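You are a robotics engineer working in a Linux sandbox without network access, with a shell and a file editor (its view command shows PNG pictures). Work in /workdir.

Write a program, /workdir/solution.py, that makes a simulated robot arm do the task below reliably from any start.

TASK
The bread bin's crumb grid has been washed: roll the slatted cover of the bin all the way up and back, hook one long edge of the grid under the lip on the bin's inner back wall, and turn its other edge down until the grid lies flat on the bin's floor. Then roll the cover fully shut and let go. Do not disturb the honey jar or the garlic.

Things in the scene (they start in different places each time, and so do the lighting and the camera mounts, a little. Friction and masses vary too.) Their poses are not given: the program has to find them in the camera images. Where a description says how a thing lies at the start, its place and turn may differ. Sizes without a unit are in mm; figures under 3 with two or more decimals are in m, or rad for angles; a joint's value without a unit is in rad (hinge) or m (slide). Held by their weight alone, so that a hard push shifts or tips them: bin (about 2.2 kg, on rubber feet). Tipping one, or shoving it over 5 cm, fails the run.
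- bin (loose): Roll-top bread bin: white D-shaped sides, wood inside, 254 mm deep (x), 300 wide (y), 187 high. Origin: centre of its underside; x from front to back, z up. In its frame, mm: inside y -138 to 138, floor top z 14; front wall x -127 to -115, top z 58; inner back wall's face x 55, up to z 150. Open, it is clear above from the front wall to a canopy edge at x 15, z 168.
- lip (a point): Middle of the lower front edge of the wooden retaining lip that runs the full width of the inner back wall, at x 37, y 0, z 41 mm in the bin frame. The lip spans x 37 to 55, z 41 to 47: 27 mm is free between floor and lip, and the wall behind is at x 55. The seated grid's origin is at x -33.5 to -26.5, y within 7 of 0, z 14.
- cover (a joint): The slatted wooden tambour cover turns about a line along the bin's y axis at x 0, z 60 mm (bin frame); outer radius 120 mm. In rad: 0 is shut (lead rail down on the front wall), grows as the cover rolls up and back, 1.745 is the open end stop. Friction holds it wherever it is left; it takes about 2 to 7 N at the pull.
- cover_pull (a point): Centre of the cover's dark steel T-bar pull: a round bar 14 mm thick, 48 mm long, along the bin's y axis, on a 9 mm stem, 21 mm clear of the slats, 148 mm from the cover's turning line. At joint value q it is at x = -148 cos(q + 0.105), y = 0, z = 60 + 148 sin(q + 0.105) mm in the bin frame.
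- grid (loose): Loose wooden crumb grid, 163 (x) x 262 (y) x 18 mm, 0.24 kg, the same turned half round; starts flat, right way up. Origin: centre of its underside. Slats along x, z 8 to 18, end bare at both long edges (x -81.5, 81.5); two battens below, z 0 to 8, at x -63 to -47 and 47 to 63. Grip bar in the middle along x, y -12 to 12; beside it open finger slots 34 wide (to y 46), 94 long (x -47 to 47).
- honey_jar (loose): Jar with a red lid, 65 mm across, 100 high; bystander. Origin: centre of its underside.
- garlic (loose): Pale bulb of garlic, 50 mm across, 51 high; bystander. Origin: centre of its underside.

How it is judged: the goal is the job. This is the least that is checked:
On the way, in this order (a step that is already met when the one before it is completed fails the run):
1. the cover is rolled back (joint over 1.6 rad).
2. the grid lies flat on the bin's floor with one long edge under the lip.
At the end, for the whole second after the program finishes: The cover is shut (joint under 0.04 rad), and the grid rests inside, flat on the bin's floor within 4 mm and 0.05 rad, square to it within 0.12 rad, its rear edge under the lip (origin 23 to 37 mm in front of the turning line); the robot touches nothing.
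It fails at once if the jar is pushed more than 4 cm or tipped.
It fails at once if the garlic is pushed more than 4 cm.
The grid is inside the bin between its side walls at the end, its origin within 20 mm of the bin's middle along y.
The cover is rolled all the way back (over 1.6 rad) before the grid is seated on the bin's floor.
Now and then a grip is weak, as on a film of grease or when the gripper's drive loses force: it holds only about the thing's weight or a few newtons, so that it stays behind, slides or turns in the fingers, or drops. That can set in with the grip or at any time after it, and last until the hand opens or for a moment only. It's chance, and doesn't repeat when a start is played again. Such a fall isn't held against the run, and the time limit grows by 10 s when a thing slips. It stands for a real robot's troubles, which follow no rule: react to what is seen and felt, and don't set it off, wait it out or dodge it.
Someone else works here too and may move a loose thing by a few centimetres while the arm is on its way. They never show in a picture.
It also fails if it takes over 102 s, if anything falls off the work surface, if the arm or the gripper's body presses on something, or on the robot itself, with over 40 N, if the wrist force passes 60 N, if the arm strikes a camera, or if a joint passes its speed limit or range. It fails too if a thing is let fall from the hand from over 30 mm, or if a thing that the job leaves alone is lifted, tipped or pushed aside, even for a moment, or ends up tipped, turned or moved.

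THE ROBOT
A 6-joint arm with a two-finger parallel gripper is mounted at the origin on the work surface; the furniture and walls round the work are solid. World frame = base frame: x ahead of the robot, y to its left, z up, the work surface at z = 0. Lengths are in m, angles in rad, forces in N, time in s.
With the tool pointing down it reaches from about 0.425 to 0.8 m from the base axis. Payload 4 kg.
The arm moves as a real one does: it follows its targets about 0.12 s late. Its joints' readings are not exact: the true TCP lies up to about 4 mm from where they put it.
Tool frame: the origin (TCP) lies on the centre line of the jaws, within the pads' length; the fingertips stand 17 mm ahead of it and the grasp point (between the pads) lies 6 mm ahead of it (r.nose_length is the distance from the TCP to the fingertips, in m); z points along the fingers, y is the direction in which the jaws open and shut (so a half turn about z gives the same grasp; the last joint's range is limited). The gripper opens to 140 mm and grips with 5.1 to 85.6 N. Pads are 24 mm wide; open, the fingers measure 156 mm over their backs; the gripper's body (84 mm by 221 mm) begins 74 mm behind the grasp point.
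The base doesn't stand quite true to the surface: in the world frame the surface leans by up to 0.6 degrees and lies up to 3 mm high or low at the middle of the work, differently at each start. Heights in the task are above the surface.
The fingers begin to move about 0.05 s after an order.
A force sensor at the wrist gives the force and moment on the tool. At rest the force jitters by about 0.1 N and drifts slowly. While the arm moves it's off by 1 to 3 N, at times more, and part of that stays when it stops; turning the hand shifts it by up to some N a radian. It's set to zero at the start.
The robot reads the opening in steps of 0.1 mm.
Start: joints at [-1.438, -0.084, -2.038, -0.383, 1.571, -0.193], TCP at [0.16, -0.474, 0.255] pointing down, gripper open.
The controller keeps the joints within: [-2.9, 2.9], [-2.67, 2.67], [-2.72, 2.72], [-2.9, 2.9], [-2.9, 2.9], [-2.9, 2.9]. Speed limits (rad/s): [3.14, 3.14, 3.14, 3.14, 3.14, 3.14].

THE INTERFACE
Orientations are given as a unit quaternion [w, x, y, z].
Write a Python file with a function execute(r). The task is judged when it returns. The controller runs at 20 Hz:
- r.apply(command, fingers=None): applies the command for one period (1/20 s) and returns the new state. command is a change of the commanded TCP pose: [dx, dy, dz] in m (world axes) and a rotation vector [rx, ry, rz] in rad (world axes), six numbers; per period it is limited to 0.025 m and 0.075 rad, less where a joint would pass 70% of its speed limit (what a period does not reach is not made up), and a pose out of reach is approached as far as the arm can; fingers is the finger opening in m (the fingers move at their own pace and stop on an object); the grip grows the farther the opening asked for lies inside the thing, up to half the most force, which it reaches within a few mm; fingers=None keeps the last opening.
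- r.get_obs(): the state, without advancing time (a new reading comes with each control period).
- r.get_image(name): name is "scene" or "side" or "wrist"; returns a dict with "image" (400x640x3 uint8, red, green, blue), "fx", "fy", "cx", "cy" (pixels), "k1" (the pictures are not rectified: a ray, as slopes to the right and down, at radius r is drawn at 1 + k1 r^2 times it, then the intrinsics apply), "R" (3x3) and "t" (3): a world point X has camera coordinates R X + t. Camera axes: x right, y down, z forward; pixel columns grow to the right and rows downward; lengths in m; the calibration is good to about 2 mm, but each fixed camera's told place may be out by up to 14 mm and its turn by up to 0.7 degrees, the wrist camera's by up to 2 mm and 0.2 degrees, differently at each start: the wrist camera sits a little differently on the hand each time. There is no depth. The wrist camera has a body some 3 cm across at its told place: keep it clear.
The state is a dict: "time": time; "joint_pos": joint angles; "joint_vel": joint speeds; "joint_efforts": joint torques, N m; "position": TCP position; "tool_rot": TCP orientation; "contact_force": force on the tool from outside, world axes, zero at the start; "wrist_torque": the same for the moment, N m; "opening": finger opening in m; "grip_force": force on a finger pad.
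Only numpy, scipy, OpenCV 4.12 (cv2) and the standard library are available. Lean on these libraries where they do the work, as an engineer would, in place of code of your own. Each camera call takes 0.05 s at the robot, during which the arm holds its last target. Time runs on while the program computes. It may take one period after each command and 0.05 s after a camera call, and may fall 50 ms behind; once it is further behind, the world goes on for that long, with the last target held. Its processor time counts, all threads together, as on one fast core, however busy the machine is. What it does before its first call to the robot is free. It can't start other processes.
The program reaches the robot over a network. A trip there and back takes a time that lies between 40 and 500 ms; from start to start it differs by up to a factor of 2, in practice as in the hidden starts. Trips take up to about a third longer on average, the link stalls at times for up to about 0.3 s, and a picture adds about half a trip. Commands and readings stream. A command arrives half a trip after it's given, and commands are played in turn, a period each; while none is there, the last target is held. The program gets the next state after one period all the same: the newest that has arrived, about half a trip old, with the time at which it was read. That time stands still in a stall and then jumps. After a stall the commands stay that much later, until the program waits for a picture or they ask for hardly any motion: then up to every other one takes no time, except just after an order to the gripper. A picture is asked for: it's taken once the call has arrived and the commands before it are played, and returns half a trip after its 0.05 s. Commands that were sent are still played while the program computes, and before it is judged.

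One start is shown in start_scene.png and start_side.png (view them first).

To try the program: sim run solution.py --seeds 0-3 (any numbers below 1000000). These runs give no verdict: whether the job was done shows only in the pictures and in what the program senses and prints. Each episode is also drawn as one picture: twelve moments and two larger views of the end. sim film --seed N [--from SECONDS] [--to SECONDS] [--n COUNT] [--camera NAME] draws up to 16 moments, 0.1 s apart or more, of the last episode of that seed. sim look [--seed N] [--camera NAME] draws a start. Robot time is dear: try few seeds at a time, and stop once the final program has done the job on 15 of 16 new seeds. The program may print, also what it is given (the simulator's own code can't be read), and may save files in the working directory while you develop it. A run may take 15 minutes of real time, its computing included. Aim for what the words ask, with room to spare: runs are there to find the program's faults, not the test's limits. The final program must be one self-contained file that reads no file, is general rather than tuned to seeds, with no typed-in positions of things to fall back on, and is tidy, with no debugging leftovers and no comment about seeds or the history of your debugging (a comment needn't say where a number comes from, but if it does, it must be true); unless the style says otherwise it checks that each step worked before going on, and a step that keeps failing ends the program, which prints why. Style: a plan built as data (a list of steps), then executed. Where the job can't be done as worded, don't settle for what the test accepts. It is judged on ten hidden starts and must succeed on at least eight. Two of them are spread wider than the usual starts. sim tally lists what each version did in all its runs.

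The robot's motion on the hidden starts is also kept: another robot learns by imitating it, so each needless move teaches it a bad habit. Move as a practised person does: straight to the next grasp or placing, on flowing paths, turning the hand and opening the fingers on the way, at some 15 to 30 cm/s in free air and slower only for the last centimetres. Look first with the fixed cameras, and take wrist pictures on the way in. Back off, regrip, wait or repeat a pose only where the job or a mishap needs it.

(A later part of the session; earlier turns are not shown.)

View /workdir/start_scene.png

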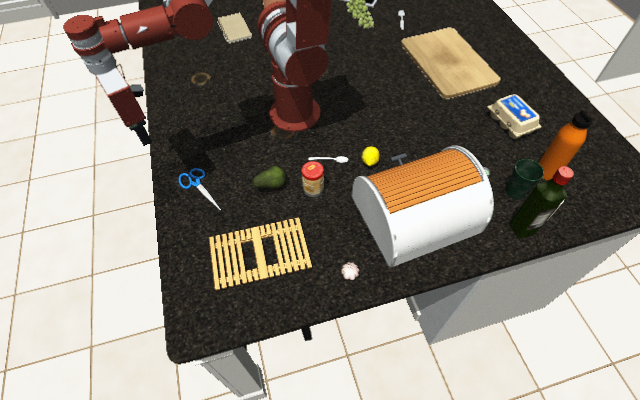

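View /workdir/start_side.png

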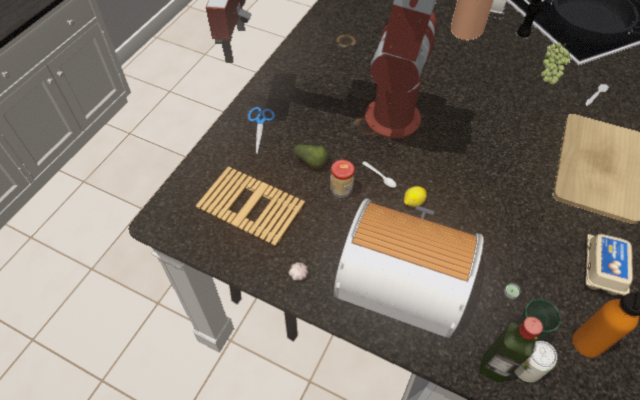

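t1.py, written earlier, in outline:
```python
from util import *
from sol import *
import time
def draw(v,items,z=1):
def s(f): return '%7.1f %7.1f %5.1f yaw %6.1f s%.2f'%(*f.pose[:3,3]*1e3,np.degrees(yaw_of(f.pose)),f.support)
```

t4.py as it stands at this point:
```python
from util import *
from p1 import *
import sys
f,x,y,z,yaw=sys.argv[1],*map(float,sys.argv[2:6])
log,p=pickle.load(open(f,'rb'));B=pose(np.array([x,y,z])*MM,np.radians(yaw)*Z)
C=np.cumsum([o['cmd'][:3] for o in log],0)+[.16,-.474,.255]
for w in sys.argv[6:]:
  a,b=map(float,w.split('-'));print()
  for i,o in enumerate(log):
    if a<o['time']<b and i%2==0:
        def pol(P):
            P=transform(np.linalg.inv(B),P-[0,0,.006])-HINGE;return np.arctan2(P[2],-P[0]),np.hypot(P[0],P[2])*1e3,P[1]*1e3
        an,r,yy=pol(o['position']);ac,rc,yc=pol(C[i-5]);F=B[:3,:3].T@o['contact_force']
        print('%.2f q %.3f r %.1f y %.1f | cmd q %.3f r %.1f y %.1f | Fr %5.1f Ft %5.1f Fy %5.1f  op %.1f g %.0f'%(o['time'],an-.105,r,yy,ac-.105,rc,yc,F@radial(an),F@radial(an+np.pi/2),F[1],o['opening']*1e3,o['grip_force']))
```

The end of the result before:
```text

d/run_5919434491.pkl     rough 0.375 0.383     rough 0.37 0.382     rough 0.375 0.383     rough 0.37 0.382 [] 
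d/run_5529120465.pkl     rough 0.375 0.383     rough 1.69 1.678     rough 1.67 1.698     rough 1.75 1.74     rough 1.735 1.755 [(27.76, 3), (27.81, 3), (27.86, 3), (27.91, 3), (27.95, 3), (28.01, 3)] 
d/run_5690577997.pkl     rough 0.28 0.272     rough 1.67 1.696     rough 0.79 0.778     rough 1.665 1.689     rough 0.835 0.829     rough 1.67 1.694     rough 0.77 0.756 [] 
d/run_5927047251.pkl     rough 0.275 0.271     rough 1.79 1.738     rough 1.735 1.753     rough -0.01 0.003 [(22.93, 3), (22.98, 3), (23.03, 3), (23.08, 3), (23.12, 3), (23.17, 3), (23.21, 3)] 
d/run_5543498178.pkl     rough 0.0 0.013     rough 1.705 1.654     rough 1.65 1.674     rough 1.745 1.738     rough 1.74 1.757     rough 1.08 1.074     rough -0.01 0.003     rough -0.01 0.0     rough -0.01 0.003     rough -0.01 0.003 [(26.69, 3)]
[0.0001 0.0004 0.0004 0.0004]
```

```bash
cd /workdir; cat p1.py p2.py p3.py rec.py > dev.py; sim run dev.py --seeds 3-7 > o.txt;  sim run dev.py --seeds 0 >>o.txt; grep -v "the bin \[\|the grid \[\|  > \|rough" o.txt
```

```text
seed 3: ran (48.24 s, 0.93 s of it while the program computed)
  peaks (forces smoothed over 0.04 s; joint_speed as a share of its limit): {'wrist_N': 30.86, 'joint_speed': 0.45}; upsets: ['grid was moved 25 mm at 10.2 s']
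  printed:
        bin [ 564.8 -299.3   -2.5] [ 0.3 -0.9  1.4] 0.68
        cover 0.056
        bin [ 564.7 -297.    -3.1] [ 0.2 -0.5  1.3] 0.92
        cover 1.738
        grid [5.681e+02 2.289e+02 5.000e-01] [ 0.1 -0.   8.9] 1.0
        held [-0.4  1.4 -1.5] [ 0.2 -0.6  0.1] 0.79
        bin [ 563.3 -297.    -2.4] [ 0.4 -0.5  1.4] 0.62
        seat [-30.   -0.9  14.7] [-0.2  0.5 -0.2] 0.79
        bin [ 564.9 -296.8   -2.6] [ 0.5 -0.9  1.4] 0.77
        cover 1.755
        bin [ 564.6 -296.7   -2.9] [ 0.6 -2.1  1.1] 0.62
        cover 0.035
    Could not leave the cover shut: the cover stands at 0.035 rad.
        bin [ 565.5 -296.7   -3.2] [ 0.5 -2.8  1.3] 0.68
        cover 0.046
        bin [ 566.1 -296.7   -2.8] [ 0.4 -3.2  1.3] 0.72
        cover 0.051
    Could not leave the cover shut: the cover stands at 0.051 rad.
        bin [ 566.6 -296.7   -2.9] [ 0.4 -3.5  1.4] 0.59
        cover 0.056
        bin [ 566.2 -296.9   -2.9] [ 0.4 -3.5  1.3] 0.82
        cover 0.056
    Could not leave the cover shut: the cover stands at 0.056 rad.
        bin [ 566.3 -296.6   -3.2] [ 0.4 -3.4  1.3] 0.75
        cover 0.056
        bin [ 567.1 -296.7   -2.5] [ 0.4 -3.8  1.4] 0.65
        cover 0.056
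    Could not leave the cover shut: the cover stands at 0.056 rad.
    Giving up: this step keeps failing.
    saved d/run_6108229786.pkl
seed 4: ran (32.91 s, 0.21 s of it while the program computed)
  peaks (forces smoothed over 0.04 s; joint_speed as a share of its limit): {'wrist_N': 31.54, 'joint_speed': 0.46}
  printed:
        bin [530.2 217.2   0.9] [-0.1 -0.6 -9.2] 0.76
        cover -0.004
        bin [ 5.139e+02  2.193e+02 -1.000e-01] [-0.2  0.5 -9.2] 0.97
        cover 1.73
        grid [ 543.7 -322.     2. ] [ 0.1  0.1 45.1] 0.97
        held [ 5.1  1.1 -1. ] [0.  0.6 0. ] 0.72
        bin [5.154e+02 2.190e+02 2.000e-01] [-0.2 -0.3 -9.2] 0.94
        seat [-30.    0.7  15.1] [0.5 0.8 0.1] 0.53
        bin [514.9 219.1   0.6] [-0.3 -0.1 -9.2] 0.93
        cover 1.751
        bin [514.8 219.1   0.9] [-0.2 -0.1 -9.2] 0.96
        cover 0.007
    The grid is seated and the cover is shut.
    saved d/run_6102112660.pkl
seed 5: ran (29.6 s, 0.2 s of it while the program computed)
  peaks (forces smoothed over 0.04 s; joint_speed as a share of its limit): {'wrist_N': 28.34, 'joint_speed': 0.45}
  printed:
        bin [ 549.2 -317.8   -4.5] [ 0.3 -0.5 -4.9] 0.89
        cover 0.405
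        bin [ 548.2 -316.6   -5.7] [ 0.3  0.  -5. ] 0.87
        cover 1.738
        grid [554.8 257.    2. ] [ 0.2  0.  45.8] 0.96
        held [-0.3  1.  -1.6] [ 0.3 -0.6  0.1] 0.8
        bin [ 549.2 -317.    -5.1] [ 0.4 -0.6 -5. ] 0.79
        seat [-30.   -1.5  15.7] [ 0.5  1.  -0. ] 0.63
        bin [ 549.  -316.6   -4.9] [ 0.5 -0.5 -5. ] 0.81
        cover 1.753
        bin [ 548.6 -316.9   -4.4] [ 0.5 -0.3 -5. ] 0.8
        cover 0.0
    The grid is seated and the cover is shut.
    saved d/run_6100067941.pkl
seed 6: ran (32.57 s, 0.64 s of it while the program computed)
  peaks (forces smoothed over 0.04 s; joint_speed as a share of its limit): {'wrist_N': 27.7, 'joint_speed': 0.47}
  printed:
        bin [534.4 223.6   3.7] [ 0.   0.  -2.7] 0.97
        cover 0.051
        bin [533.4 223.7   2.7] [ 0.   0.5 -2.7] 0.99
        cover 1.736
        grid [ 546.5 -217.8    3.4] [ -0.1   0.1 -73.4] 1.0
        held [-1.9 -0.5 -3. ] [-0.1  2.   0. ] 0.77
        bin [534.2 223.5   2.9] [-0.  -0.3 -2.7] 0.91
        seat [-30.  -0.  15.] [ 0.6  1.2 -0.2] 0.52
        bin [533.8 223.5   3.4] [-0.1 -0.1 -2.8] 0.9
        cover 1.757
        bin [533.6 223.5   3.8] [ 0.  -0.  -2.7] 0.95
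        cover 0.005
    The grid is seated and the cover is shut.
    saved d/run_6102541577.pkl
seed 7: ran (48.95 s, 0.23 s of it while the program computed)
  peaks (forces smoothed over 0.04 s; joint_speed as a share of its limit): {'wrist_N': 31.33, 'joint_speed': 0.46}
  printed:
        bin [ 5.499e+02 -2.233e+02  2.000e-01] [ 0.1 -0.6 -5.9] 0.75
        cover 0.195
        bin [ 549.3 -222.    -0.7] [ 0.2 -0.1 -6.3] 0.99
        cover 1.738
        grid [552.6 276.7   4.6] [  0.2  -0.1 -72.5] 0.99
        held [-0.4  1.5 -0.8] [0.3 0.2 0.1] 0.83
        bin [ 549.9 -222.4   -0.7] [ 0.1 -0.8 -6.3] 0.86
        seat [-30.   -1.   15.2] [ 0.5  1.  -0.2] 0.67
        bin [ 5.499e+02 -2.221e+02 -2.000e-01] [ 0.1 -0.7 -6.4] 0.85
        cover 1.759
        bin [ 550.3 -222.7   -0. ] [-0.  -2.1 -6. ] 0.75
        cover 0.037
    Could not leave the cover shut: the cover stands at 0.037 rad.
        bin [ 5.517e+02 -2.227e+02  1.000e-01] [ 0.  -3.2 -6.2] 0.88
        cover 0.055
        bin [ 5.523e+02 -2.227e+02  2.000e-01] [ 0.  -3.8 -6.2] 0.89
        cover 0.063
    Could not leave the cover shut: the cover stands at 0.063 rad.
        bin [ 5.527e+02 -2.227e+02  2.000e-01] [ 0.  -4.  -6.2] 0.82
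        cover 0.067
        bin [ 5.527e+02 -2.228e+02  2.000e-01] [-0.  -4.1 -6.1] 0.93
        cover 0.07
    Could not leave the cover shut: the cover stands at 0.070 rad.
        bin [ 5.527e+02 -2.228e+02  2.000e-01] [-0.1 -4.1 -6.2] 0.87
        cover 0.07
        bin [ 5.529e+02 -2.228e+02  3.000e-01] [-0.  -4.2 -6.2] 0.88
        cover 0.072
    Could not leave the cover shut: the cover stands at 0.072 rad.
    Giving up: this step keeps failing.
    saved d/run_6129610575.pkl
seed 3 drawn, picture: /workdir/pics/film_27_3.png
seed 4 drawn, picture: /workdir/pics/film_27_4.png
seed 5 drawn, picture: /workdir/pics/film_27_5.png
seed 6 drawn, picture: /workdir/pics/film_27_6.png
seed 7 drawn, picture: /workdir/pics/film_27_7.png
5 run
seed 0: ran (31.1 s, 0.18 s of it while the program computed)
  peaks (forces smoothed over 0.04 s; joint_speed as a share of its limit): {'wrist_N': 33.73, 'joint_speed': 0.45}
  printed:
        bin [460.8 292.3   4.8] [  0.2  -0.7 -10.9] 0.96
        cover 0.383
        bin [460.4 292.1   3.7] [  0.3  -0.1 -10.9] 0.98
        cover 1.738
        grid [ 590.4 -176.3    1.4] [  0.2  -0.  -21.5] 1.0
        held [-0.5  0.5 -0.7] [0.2 0.2 0.1] 0.8
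        bin [461.1 292.1   3.9] [  0.2  -0.6 -10.9] 0.94
        seat [-30.    2.2  14.3] [-0.3  0.8  0. ] 0.58
        bin [460.5 292.1   4.4] [  0.1  -0.4 -11. ] 0.92
        cover 1.755
        bin [460.5 292.4   4.8] [  0.3  -0.5 -10.9] 0.97
        cover 0.003
    The grid is seated and the cover is shut.
    saved d/run_6168779219.pkl
seed 0 drawn, picture: /workdir/pics/film_28_0.png
1 run
```

```bash
cd /workdir; grep -A6 "seed 4:" o.txt; cat > t11.py <<'E'
from t1 import *
def V(c):
    v=View(c);v.hide_hand(tool(c['obs']),c['obs']['opening']);return v
def W(f): return [c for c in pickle.load(open(f,'rb'))[1] if c['name']=='wrist']
if __name__=='__main__':
  out=[]
  for f,i,B,q in(('d/run_6108229786.pkl',7,pose((.565,-.297,0),.024*Z),0),('d/run_6129610575.pkl',7,pose((.55,-.222,0),-.11*Z),0),('d/run_6102112660.pkl',1,pose((.52,.21,0),-.16*Z),0),('d/run_6102112660.pkl',2,pose((.514,.219,0),-.16*Z),1.7)):
    v=V(W(f)[i]);ft=bin_near(v,B,q);print(s(ft),np.degrees(turn_of(ft.pose)));out.append(draw(v,[(bin_edges(q),ft.pose)],2)[:640,150:1110])
  c=W('d/run_6102112660.pkl')[4];v=V(c);T=tool(c['obs'])@np.linalg.inv(GRIP)
  for dx in(0,.004,-.004):
    f=fit_edges(v,GRID_EDGES,T@pose(dx*X),IN_HAND,(8,5,3,2));print(between(T,f.pose)[:3,3],f.support)
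  out.append(draw(v,[(GRID_EDGES,T@pose((.005,.001,-.001)))],2)[:640,200:1160])
  mont(out,2)
E
python3 t11.py;python3 t4.py d/run_6102112660.pkl 514 219 0 -9.2 6.2-9.8
```

View /workdir/m.png

```text
seed 4: ran (32.91 s, 0.21 s of it while the program computed)
  peaks (forces smoothed over 0.04 s; joint_speed as a share of its limit): {'wrist_N': 31.54, 'joint_speed': 0.46}
  printed:
      > find the bin and the grid 0.2
        the bin [516.4 213.    8.9] [-0.1  0.1 -9.3] 0.98
        the bin [524.  207.1  -2.1] [-0.2 -0.1 -9.1] 0.94
        the grid [ 530.8 -329.9    7.3] [ 0.2  0.2 45.2] 1.0
  522.7  -288.8  -2.1 yaw    1.4 s0.53 [ 0.0458 -0.2376  1.4129]
  549.0  -222.5   0.1 yaw   -6.1 s0.74 [ 0.1153 -0.5649 -6.097 ]
  530.2   217.2   0.9 yaw   -9.2 s0.76 [-0.1211 -0.5505 -9.2271]
  513.8   219.4  -0.0 yaw   -9.2 s0.95 [-0.124   0.542  -9.1629]
[-0.0009  0.0012 -0.0006] 0.7195121951219512
[ 0.0042  0.0013 -0.0007] 0.7209302325581395
[-0.0009  0.0012 -0.0006] 0.7195121951219512

6.27 q 0.146 r 136.8 y 1.6 | cmd q 0.133 r 135.4 y 1.6 | Fr  -1.0 Ft  -0.1 Fy  -0.3  op 80.0 g 0
6.38 q 0.087 r 134.7 y 1.7 | cmd q 0.081 r 133.8 y 1.6 | Fr  -0.9 Ft   0.0 Fy  -0.3  op 80.0 g 0
6.46 q 0.048 r 133.7 y 1.8 | cmd q 0.037 r 132.8 y 1.6 | Fr  -0.9 Ft  -0.6 Fy   0.0  op 80.0 g 0
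6.56 q 0.016 r 133.2 y 1.7 | cmd q 0.011 r 132.3 y 1.6 | Fr  -0.9 Ft   0.0 Fy   0.3  op 80.0 g 0
6.67 q 0.005 r 132.9 y 1.9 | cmd q 0.003 r 132.1 y 1.6 | Fr  -1.1 Ft   0.1 Fy  -0.3  op 80.0 g 0
6.78 q 0.007 r 132.6 y 2.0 | cmd q 0.002 r 132.1 y 1.6 | Fr  -1.1 Ft   0.2 Fy  -0.0  op 69.5 g 0
6.87 q 0.007 r 132.6 y 1.9 | cmd q 0.002 r 132.1 y 1.6 | Fr  -1.3 Ft   0.3 Fy  -0.3  op 52.5 g 0
6.96 q 0.005 r 132.5 y 1.1 | cmd q 0.002 r 132.1 y 1.6 | Fr   2.3 Ft   3.7 Fy  -4.9  op 48.3 g 2
7.08 q 0.004 r 132.6 y 0.8 | cmd q 0.002 r 132.1 y 1.6 | Fr   2.2 Ft   3.4 Fy  -5.5  op 47.7 g 3
7.17 q 0.004 r 132.6 y 0.7 | cmd q 0.002 r 132.1 y 1.6 | Fr   2.4 Ft   3.3 Fy  -5.5  op 47.6 g 3
7.28 q 0.004 r 132.6 y 0.7 | cmd q 0.004 r 132.1 y 1.6 | Fr   1.6 Ft   2.5 Fy  -5.0  op 47.6 g 2
7.38 q 0.010 r 133.3 y 0.6 | cmd q 0.021 r 132.1 y 1.6 | Fr  -1.9 Ft  -2.2 Fy  -1.7  op 47.4 g 1
7.47 q 0.052 r 133.8 y 0.6 | cmd q 0.076 r 132.0 y 1.5 | Fr  -0.8 Ft  -2.5 Fy  -1.7  op 47.4 g 1
7.56 q 0.119 r 133.6 y 0.6 | cmd q 0.170 r 132.1 y 1.5 | Fr  -0.8 Ft  -2.2 Fy  -1.9  op 47.3 g 1
7.67 q 0.240 r 133.6 y 0.6 | cmd q 0.279 r 132.8 y 1.5 | Fr  -6.8 Ft  -4.5 Fy  -0.1  op 47.3 g 4
7.77 q 0.344 r 133.8 y 0.6 | cmd q 0.388 r 133.7 y 1.5 | Fr -10.8 Ft  -4.0 Fy  -0.5  op 47.3 g 5
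7.87 q 0.451 r 134.6 y 0.5 | cmd q 0.497 r 134.7 y 1.6 | Fr -11.6 Ft  -3.3 Fy   0.8  op 47.3 g 7
7.97 q 0.560 r 135.8 y 0.3 | cmd q 0.604 r 135.9 y 1.6 | Fr -12.2 Ft  -5.1 Fy   1.0  op 47.3 g 7
8.07 q 0.652 r 136.7 y 0.1 | cmd q 0.711 r 137.3 y 1.6 | Fr -13.1 Ft  -4.2 Fy  -0.0  op 47.3 g 8
8.17 q 0.752 r 137.5 y -0.0 | cmd q 0.817 r 138.7 y 1.6 | Fr -13.4 Ft  -3.6 Fy  -0.4  op 47.3 g 9
8.27 q 0.852 r 138.6 y -0.2 | cmd q 0.921 r 140.3 y 1.6 | Fr -14.3 Ft  -3.5 Fy   0.2  op 47.2 g 9
8.37 q 0.952 r 139.5 y -0.2 | cmd q 1.024 r 142.0 y 1.6 | Fr -15.1 Ft  -3.7 Fy   0.4  op 47.2 g 10
8.47 q 1.056 r 140.1 y -0.3 | cmd q 1.126 r 143.7 y 1.6 | Fr -15.6 Ft  -3.6 Fy   0.1  op 47.2 g 11
8.57 q 1.148 r 140.8 y -0.3 | cmd q 1.226 r 145.6 y 1.6 | Fr -14.4 Ft  -3.6 Fy  -1.2  op 47.2 g 11
8.68 q 1.261 r 142.1 y -0.3 | cmd q 1.326 r 147.4 y 1.6 | Fr -12.9 Ft  -1.9 Fy  -2.2  op 47.2 g 11
8.78 q 1.362 r 143.1 y -0.3 | cmd q 1.423 r 149.3 y 1.6 | Fr -11.7 Ft  -1.6 Fy  -2.1  op 47.2 g 12
8.87 q 1.453 r 144.1 y -0.2 | cmd q 1.520 r 151.3 y 1.6 | Fr -11.7 Ft  -1.9 Fy  -2.6  op 47.2 g 12
8.95 q 1.536 r 145.1 y -0.2 | cmd q 1.615 r 153.2 y 1.6 | Fr -11.1 Ft  -1.1 Fy  -2.5  op 47.2 g 12
9.06 q 1.639 r 146.5 y -0.2 | cmd q 1.702 r 155.2 y 1.6 | Fr -10.4 Ft  -1.3 Fy  -3.0  op 47.2 g 13
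9.18 q 1.729 r 147.7 y -0.2 | cmd q 1.768 r 156.7 y 1.6 | Fr -10.3 Ft  -1.2 Fy  -2.8  op 47.2 g 13
9.25 q 1.769 r 148.1 y -0.2 | cmd q 1.812 r 157.7 y 1.6 | Fr -10.8 Ft  -0.4 Fy  -3.3  op 47.2 g 13
9.38 q 1.818 r 148.7 y -0.2 | cmd q 1.844 r 158.3 y 1.6 | Fr -10.5 Ft  -1.2 Fy  -3.4  op 47.3 g 14
9.47 q 1.844 r 149.5 y -0.1 | cmd q 1.870 r 158.8 y 1.6 | Fr  -6.4 Ft  -6.1 Fy  -5.6  op 47.3 g 18
9.57 q 1.867 r 151.8 y 0.1 | cmd q 1.885 r 159.1 y 1.6 | Fr  -2.2 Ft  -9.4 Fy  -7.2  op 47.3 g 22
9.67 q 1.874 r 152.7 y 0.1 | cmd q 1.890 r 159.1 y 1.6 | Fr  -0.8 Ft -10.5 Fy  -7.2  op 47.3 g 23
9.78 q 1.876 r 152.9 y 0.1 | cmd q 1.891 r 159.0 y 1.6 | Fr  -1.0 Ft -11.3 Fy  -7.8  op 47.3 g 23
```

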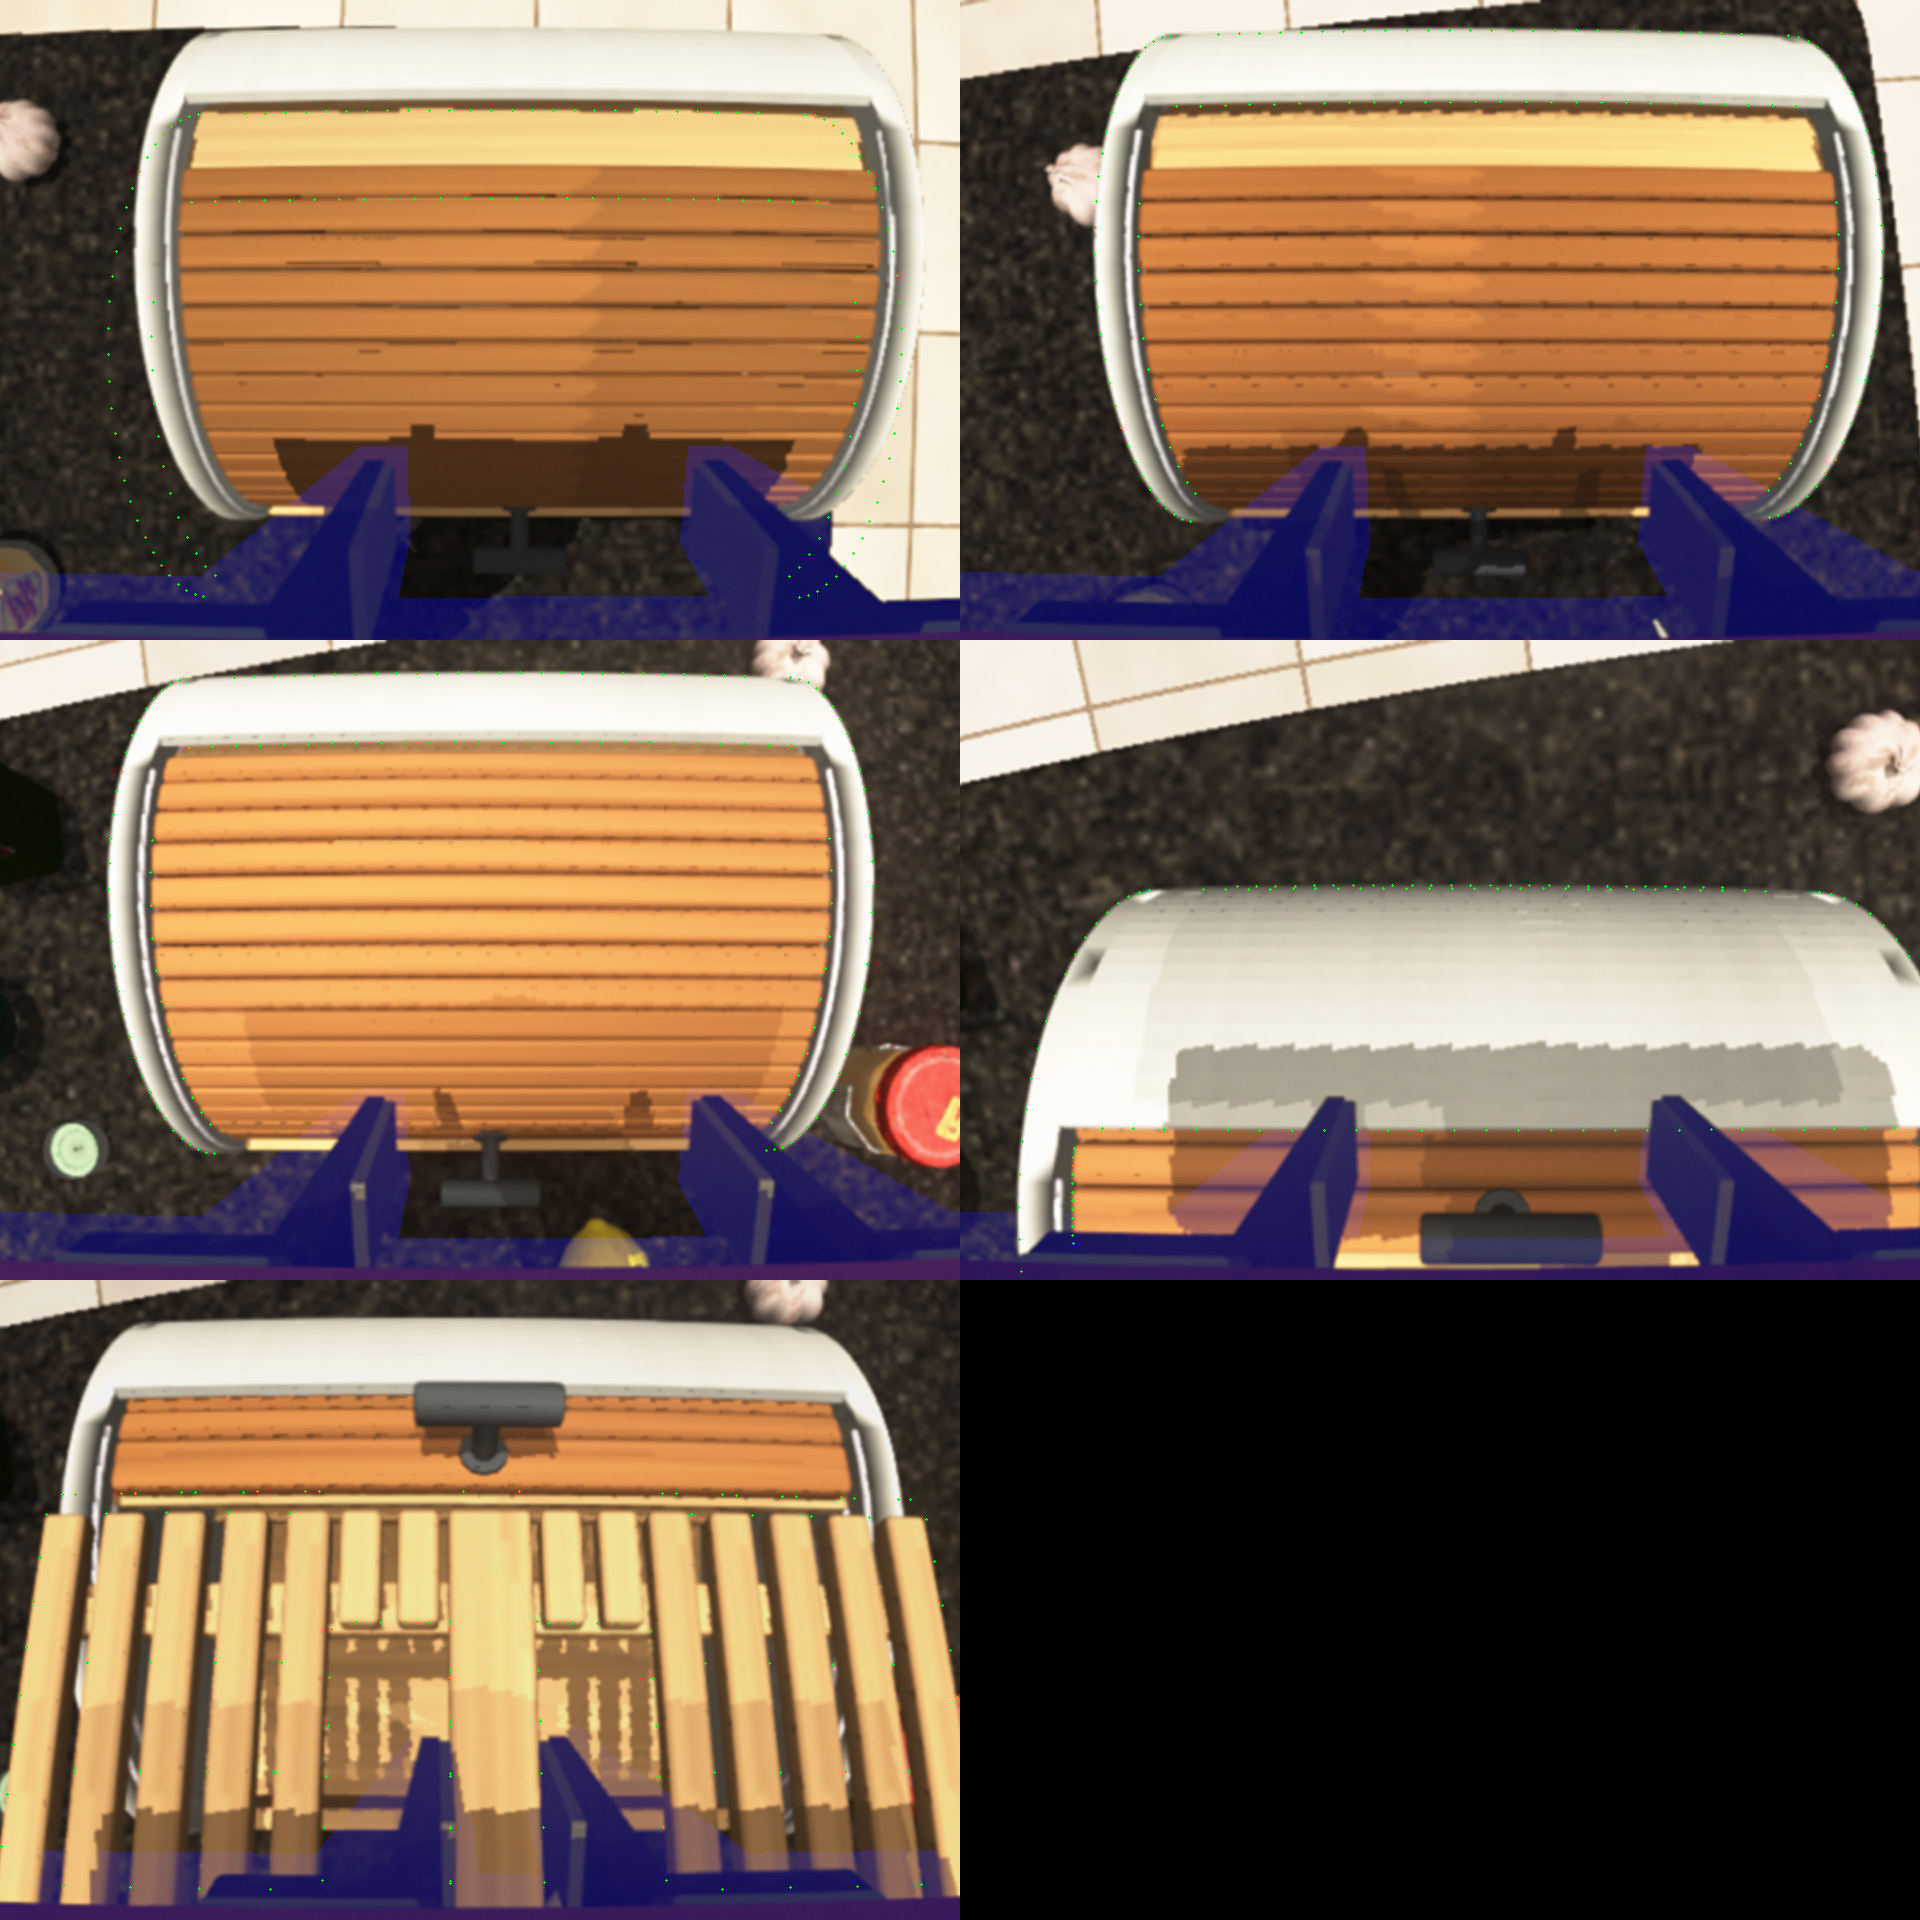

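```bash
cd /workdir; cat > t12.py <<'E'
from t11 import *
for f,i,B,q in(('d/run_6102112660.pkl',1,pose((.53,.217,0),-.16*Z),.27),('d/run_6102112660.pkl',7,pose((.515,.219,0),-.16*Z),0),('d/run_6102112660.pkl',6,pose((.515,.219,0),-.16*Z),1.7),('d/run_6129610575.pkl',7,pose((.55,-.222,0),-.11*Z),0),('d/run_6102541577.pkl',1,pose((.534,.2235,0),-.047*Z),0)):
    v=V(W(f)[i]);ft=bin_near(v,B,q)
    a=np.radians(np.r_[12:26:3,30:100:10,100:117:3]);P=HINGE+.1193*radial(a)[:,None]+np.outer(np.arange(-120,121,8),Y)*MM
    col,u=v.sample(v.project(transform(ft.pose,P)));col[~u]=np.nan;c=np.nanmedian(col,1)
    print(np.degrees(a).round().astype(int));print(np.nan_to_num(c).T.astype(int));print((c[:,1]/c[:,0]).round(2));print((c[:,2]/c[:,1]).round(2))
E
python3 t12.py 2>/dev/null
```

```text
[ 12  15  18  21  24  30  40  50  60  70  80  90 100 103 106 109 112 115]
[[112 110 114 135 137 183 191 190 230 184 251 156 250 203 247 244 239 246]
 [ 68  66  68  81  81 112 117 117 148 112 192  93 189 129 180 173 164 177]
 [ 40  37  37  44  44  60  62  62  80  59 105  50 104  70 100  95  91  97]]
[0.61 0.6  0.6  0.6  0.59 0.61 0.61 0.62 0.65 0.61 0.76 0.6  0.76 0.63 0.73 0.71 0.69 0.72]
[0.59 0.56 0.55 0.54 0.54 0.54 0.53 0.53 0.54 0.53 0.55 0.54 0.55 0.55 0.56 0.55 0.55 0.55]
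[ 12  15  18  21  24  30  40  50  60  70  80  90 100 103 106 109 112 115]
[[103 101  97 108 114 142 189 234 228 241 250 241 248 247 252 251 252 250]
 [ 62  61  58  64  68  85 115 153 146 165 186 168 182 180 233 224 230 219]
 [ 33  32  32  35  36  45  62  83  78  89 102  91 101 100 162 150 157 147]]
[0.6  0.6  0.6  0.59 0.6  0.6  0.61 0.66 0.64 0.69 0.75 0.7  0.73 0.73 0.93 0.89 0.91 0.88]
[0.54 0.54 0.55 0.55 0.54 0.53 0.54 0.54 0.54 0.54 0.55 0.54 0.55 0.56 0.7  0.67 0.68 0.67]
[ 12  15  18  21  24  30  40  50  60  70  80  90 100 103 106 109 112 115]
[[  0   0   0   0   0   0 118 161 163 127 228 194 192 243 229 207 233 230]
 [  0   0   0   0   0   0  85 117 119  95 182 144 119 171 147 130 154 150]
 [  0   0   0   0   0   0  52  73  74  68 115  90  64  92  80  71  84  87]]
[ nan  nan  nan  nan  nan  nan 0.72 0.73 0.73 0.75 0.8  0.74 0.62 0.7  0.65 0.63 0.66 0.66]
[ nan  nan  nan  nan  nan  nan 0.62 0.62 0.62 0.72 0.63 0.63 0.54 0.54 0.54 0.55 0.55 0.58]
[ 12  15  18  21  24  30  40  50  60  70  80  90 100 103 106 109 112 115]
[[ 64  61  59  64  67  81  71 190 185 200 207 198 205 203 251 248 250 245]
 [ 38  36  35  38  40  47  41 116 112 122 127 121 126 124 223 212 219 206]
 [ 21  19  19  20  21  25  22  59  57  63  66  63  64  64 142 135 140 129]]
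[0.6  0.59 0.59 0.6  0.6  0.59 0.58 0.61 0.61 0.61 0.62 0.61 0.61 0.61 0.89 0.86 0.87 0.84]
[0.56 0.54 0.54 0.54 0.54 0.53 0.54 0.52 0.51 0.52 0.52 0.52 0.51 0.52 0.64 0.64 0.64 0.63]
[ 12  15  18  21  24  30  40  50  60  70  80  90 100 103 106 109 112 115]
[[127 132 142 133 169 155 192 197 217 234 189 243 182 240 233 250 249 241]
 [ 80  82  88  83 108  98 123 128 145 163 124 177 116 172 164 227 229 205]
 [ 42  43  45  43  56  50  64  66  76  85  67  93  60  91  87 155 157 134]]
[0.63 0.62 0.62 0.62 0.64 0.63 0.65 0.65 0.67 0.7  0.66 0.73 0.64 0.72 0.7  0.91 0.92 0.85]
[0.53 0.53 0.52 0.51 0.52 0.52 0.52 0.52 0.52 0.53 0.54 0.53 0.52 0.53 0.53 0.68 0.68 0.66]
```

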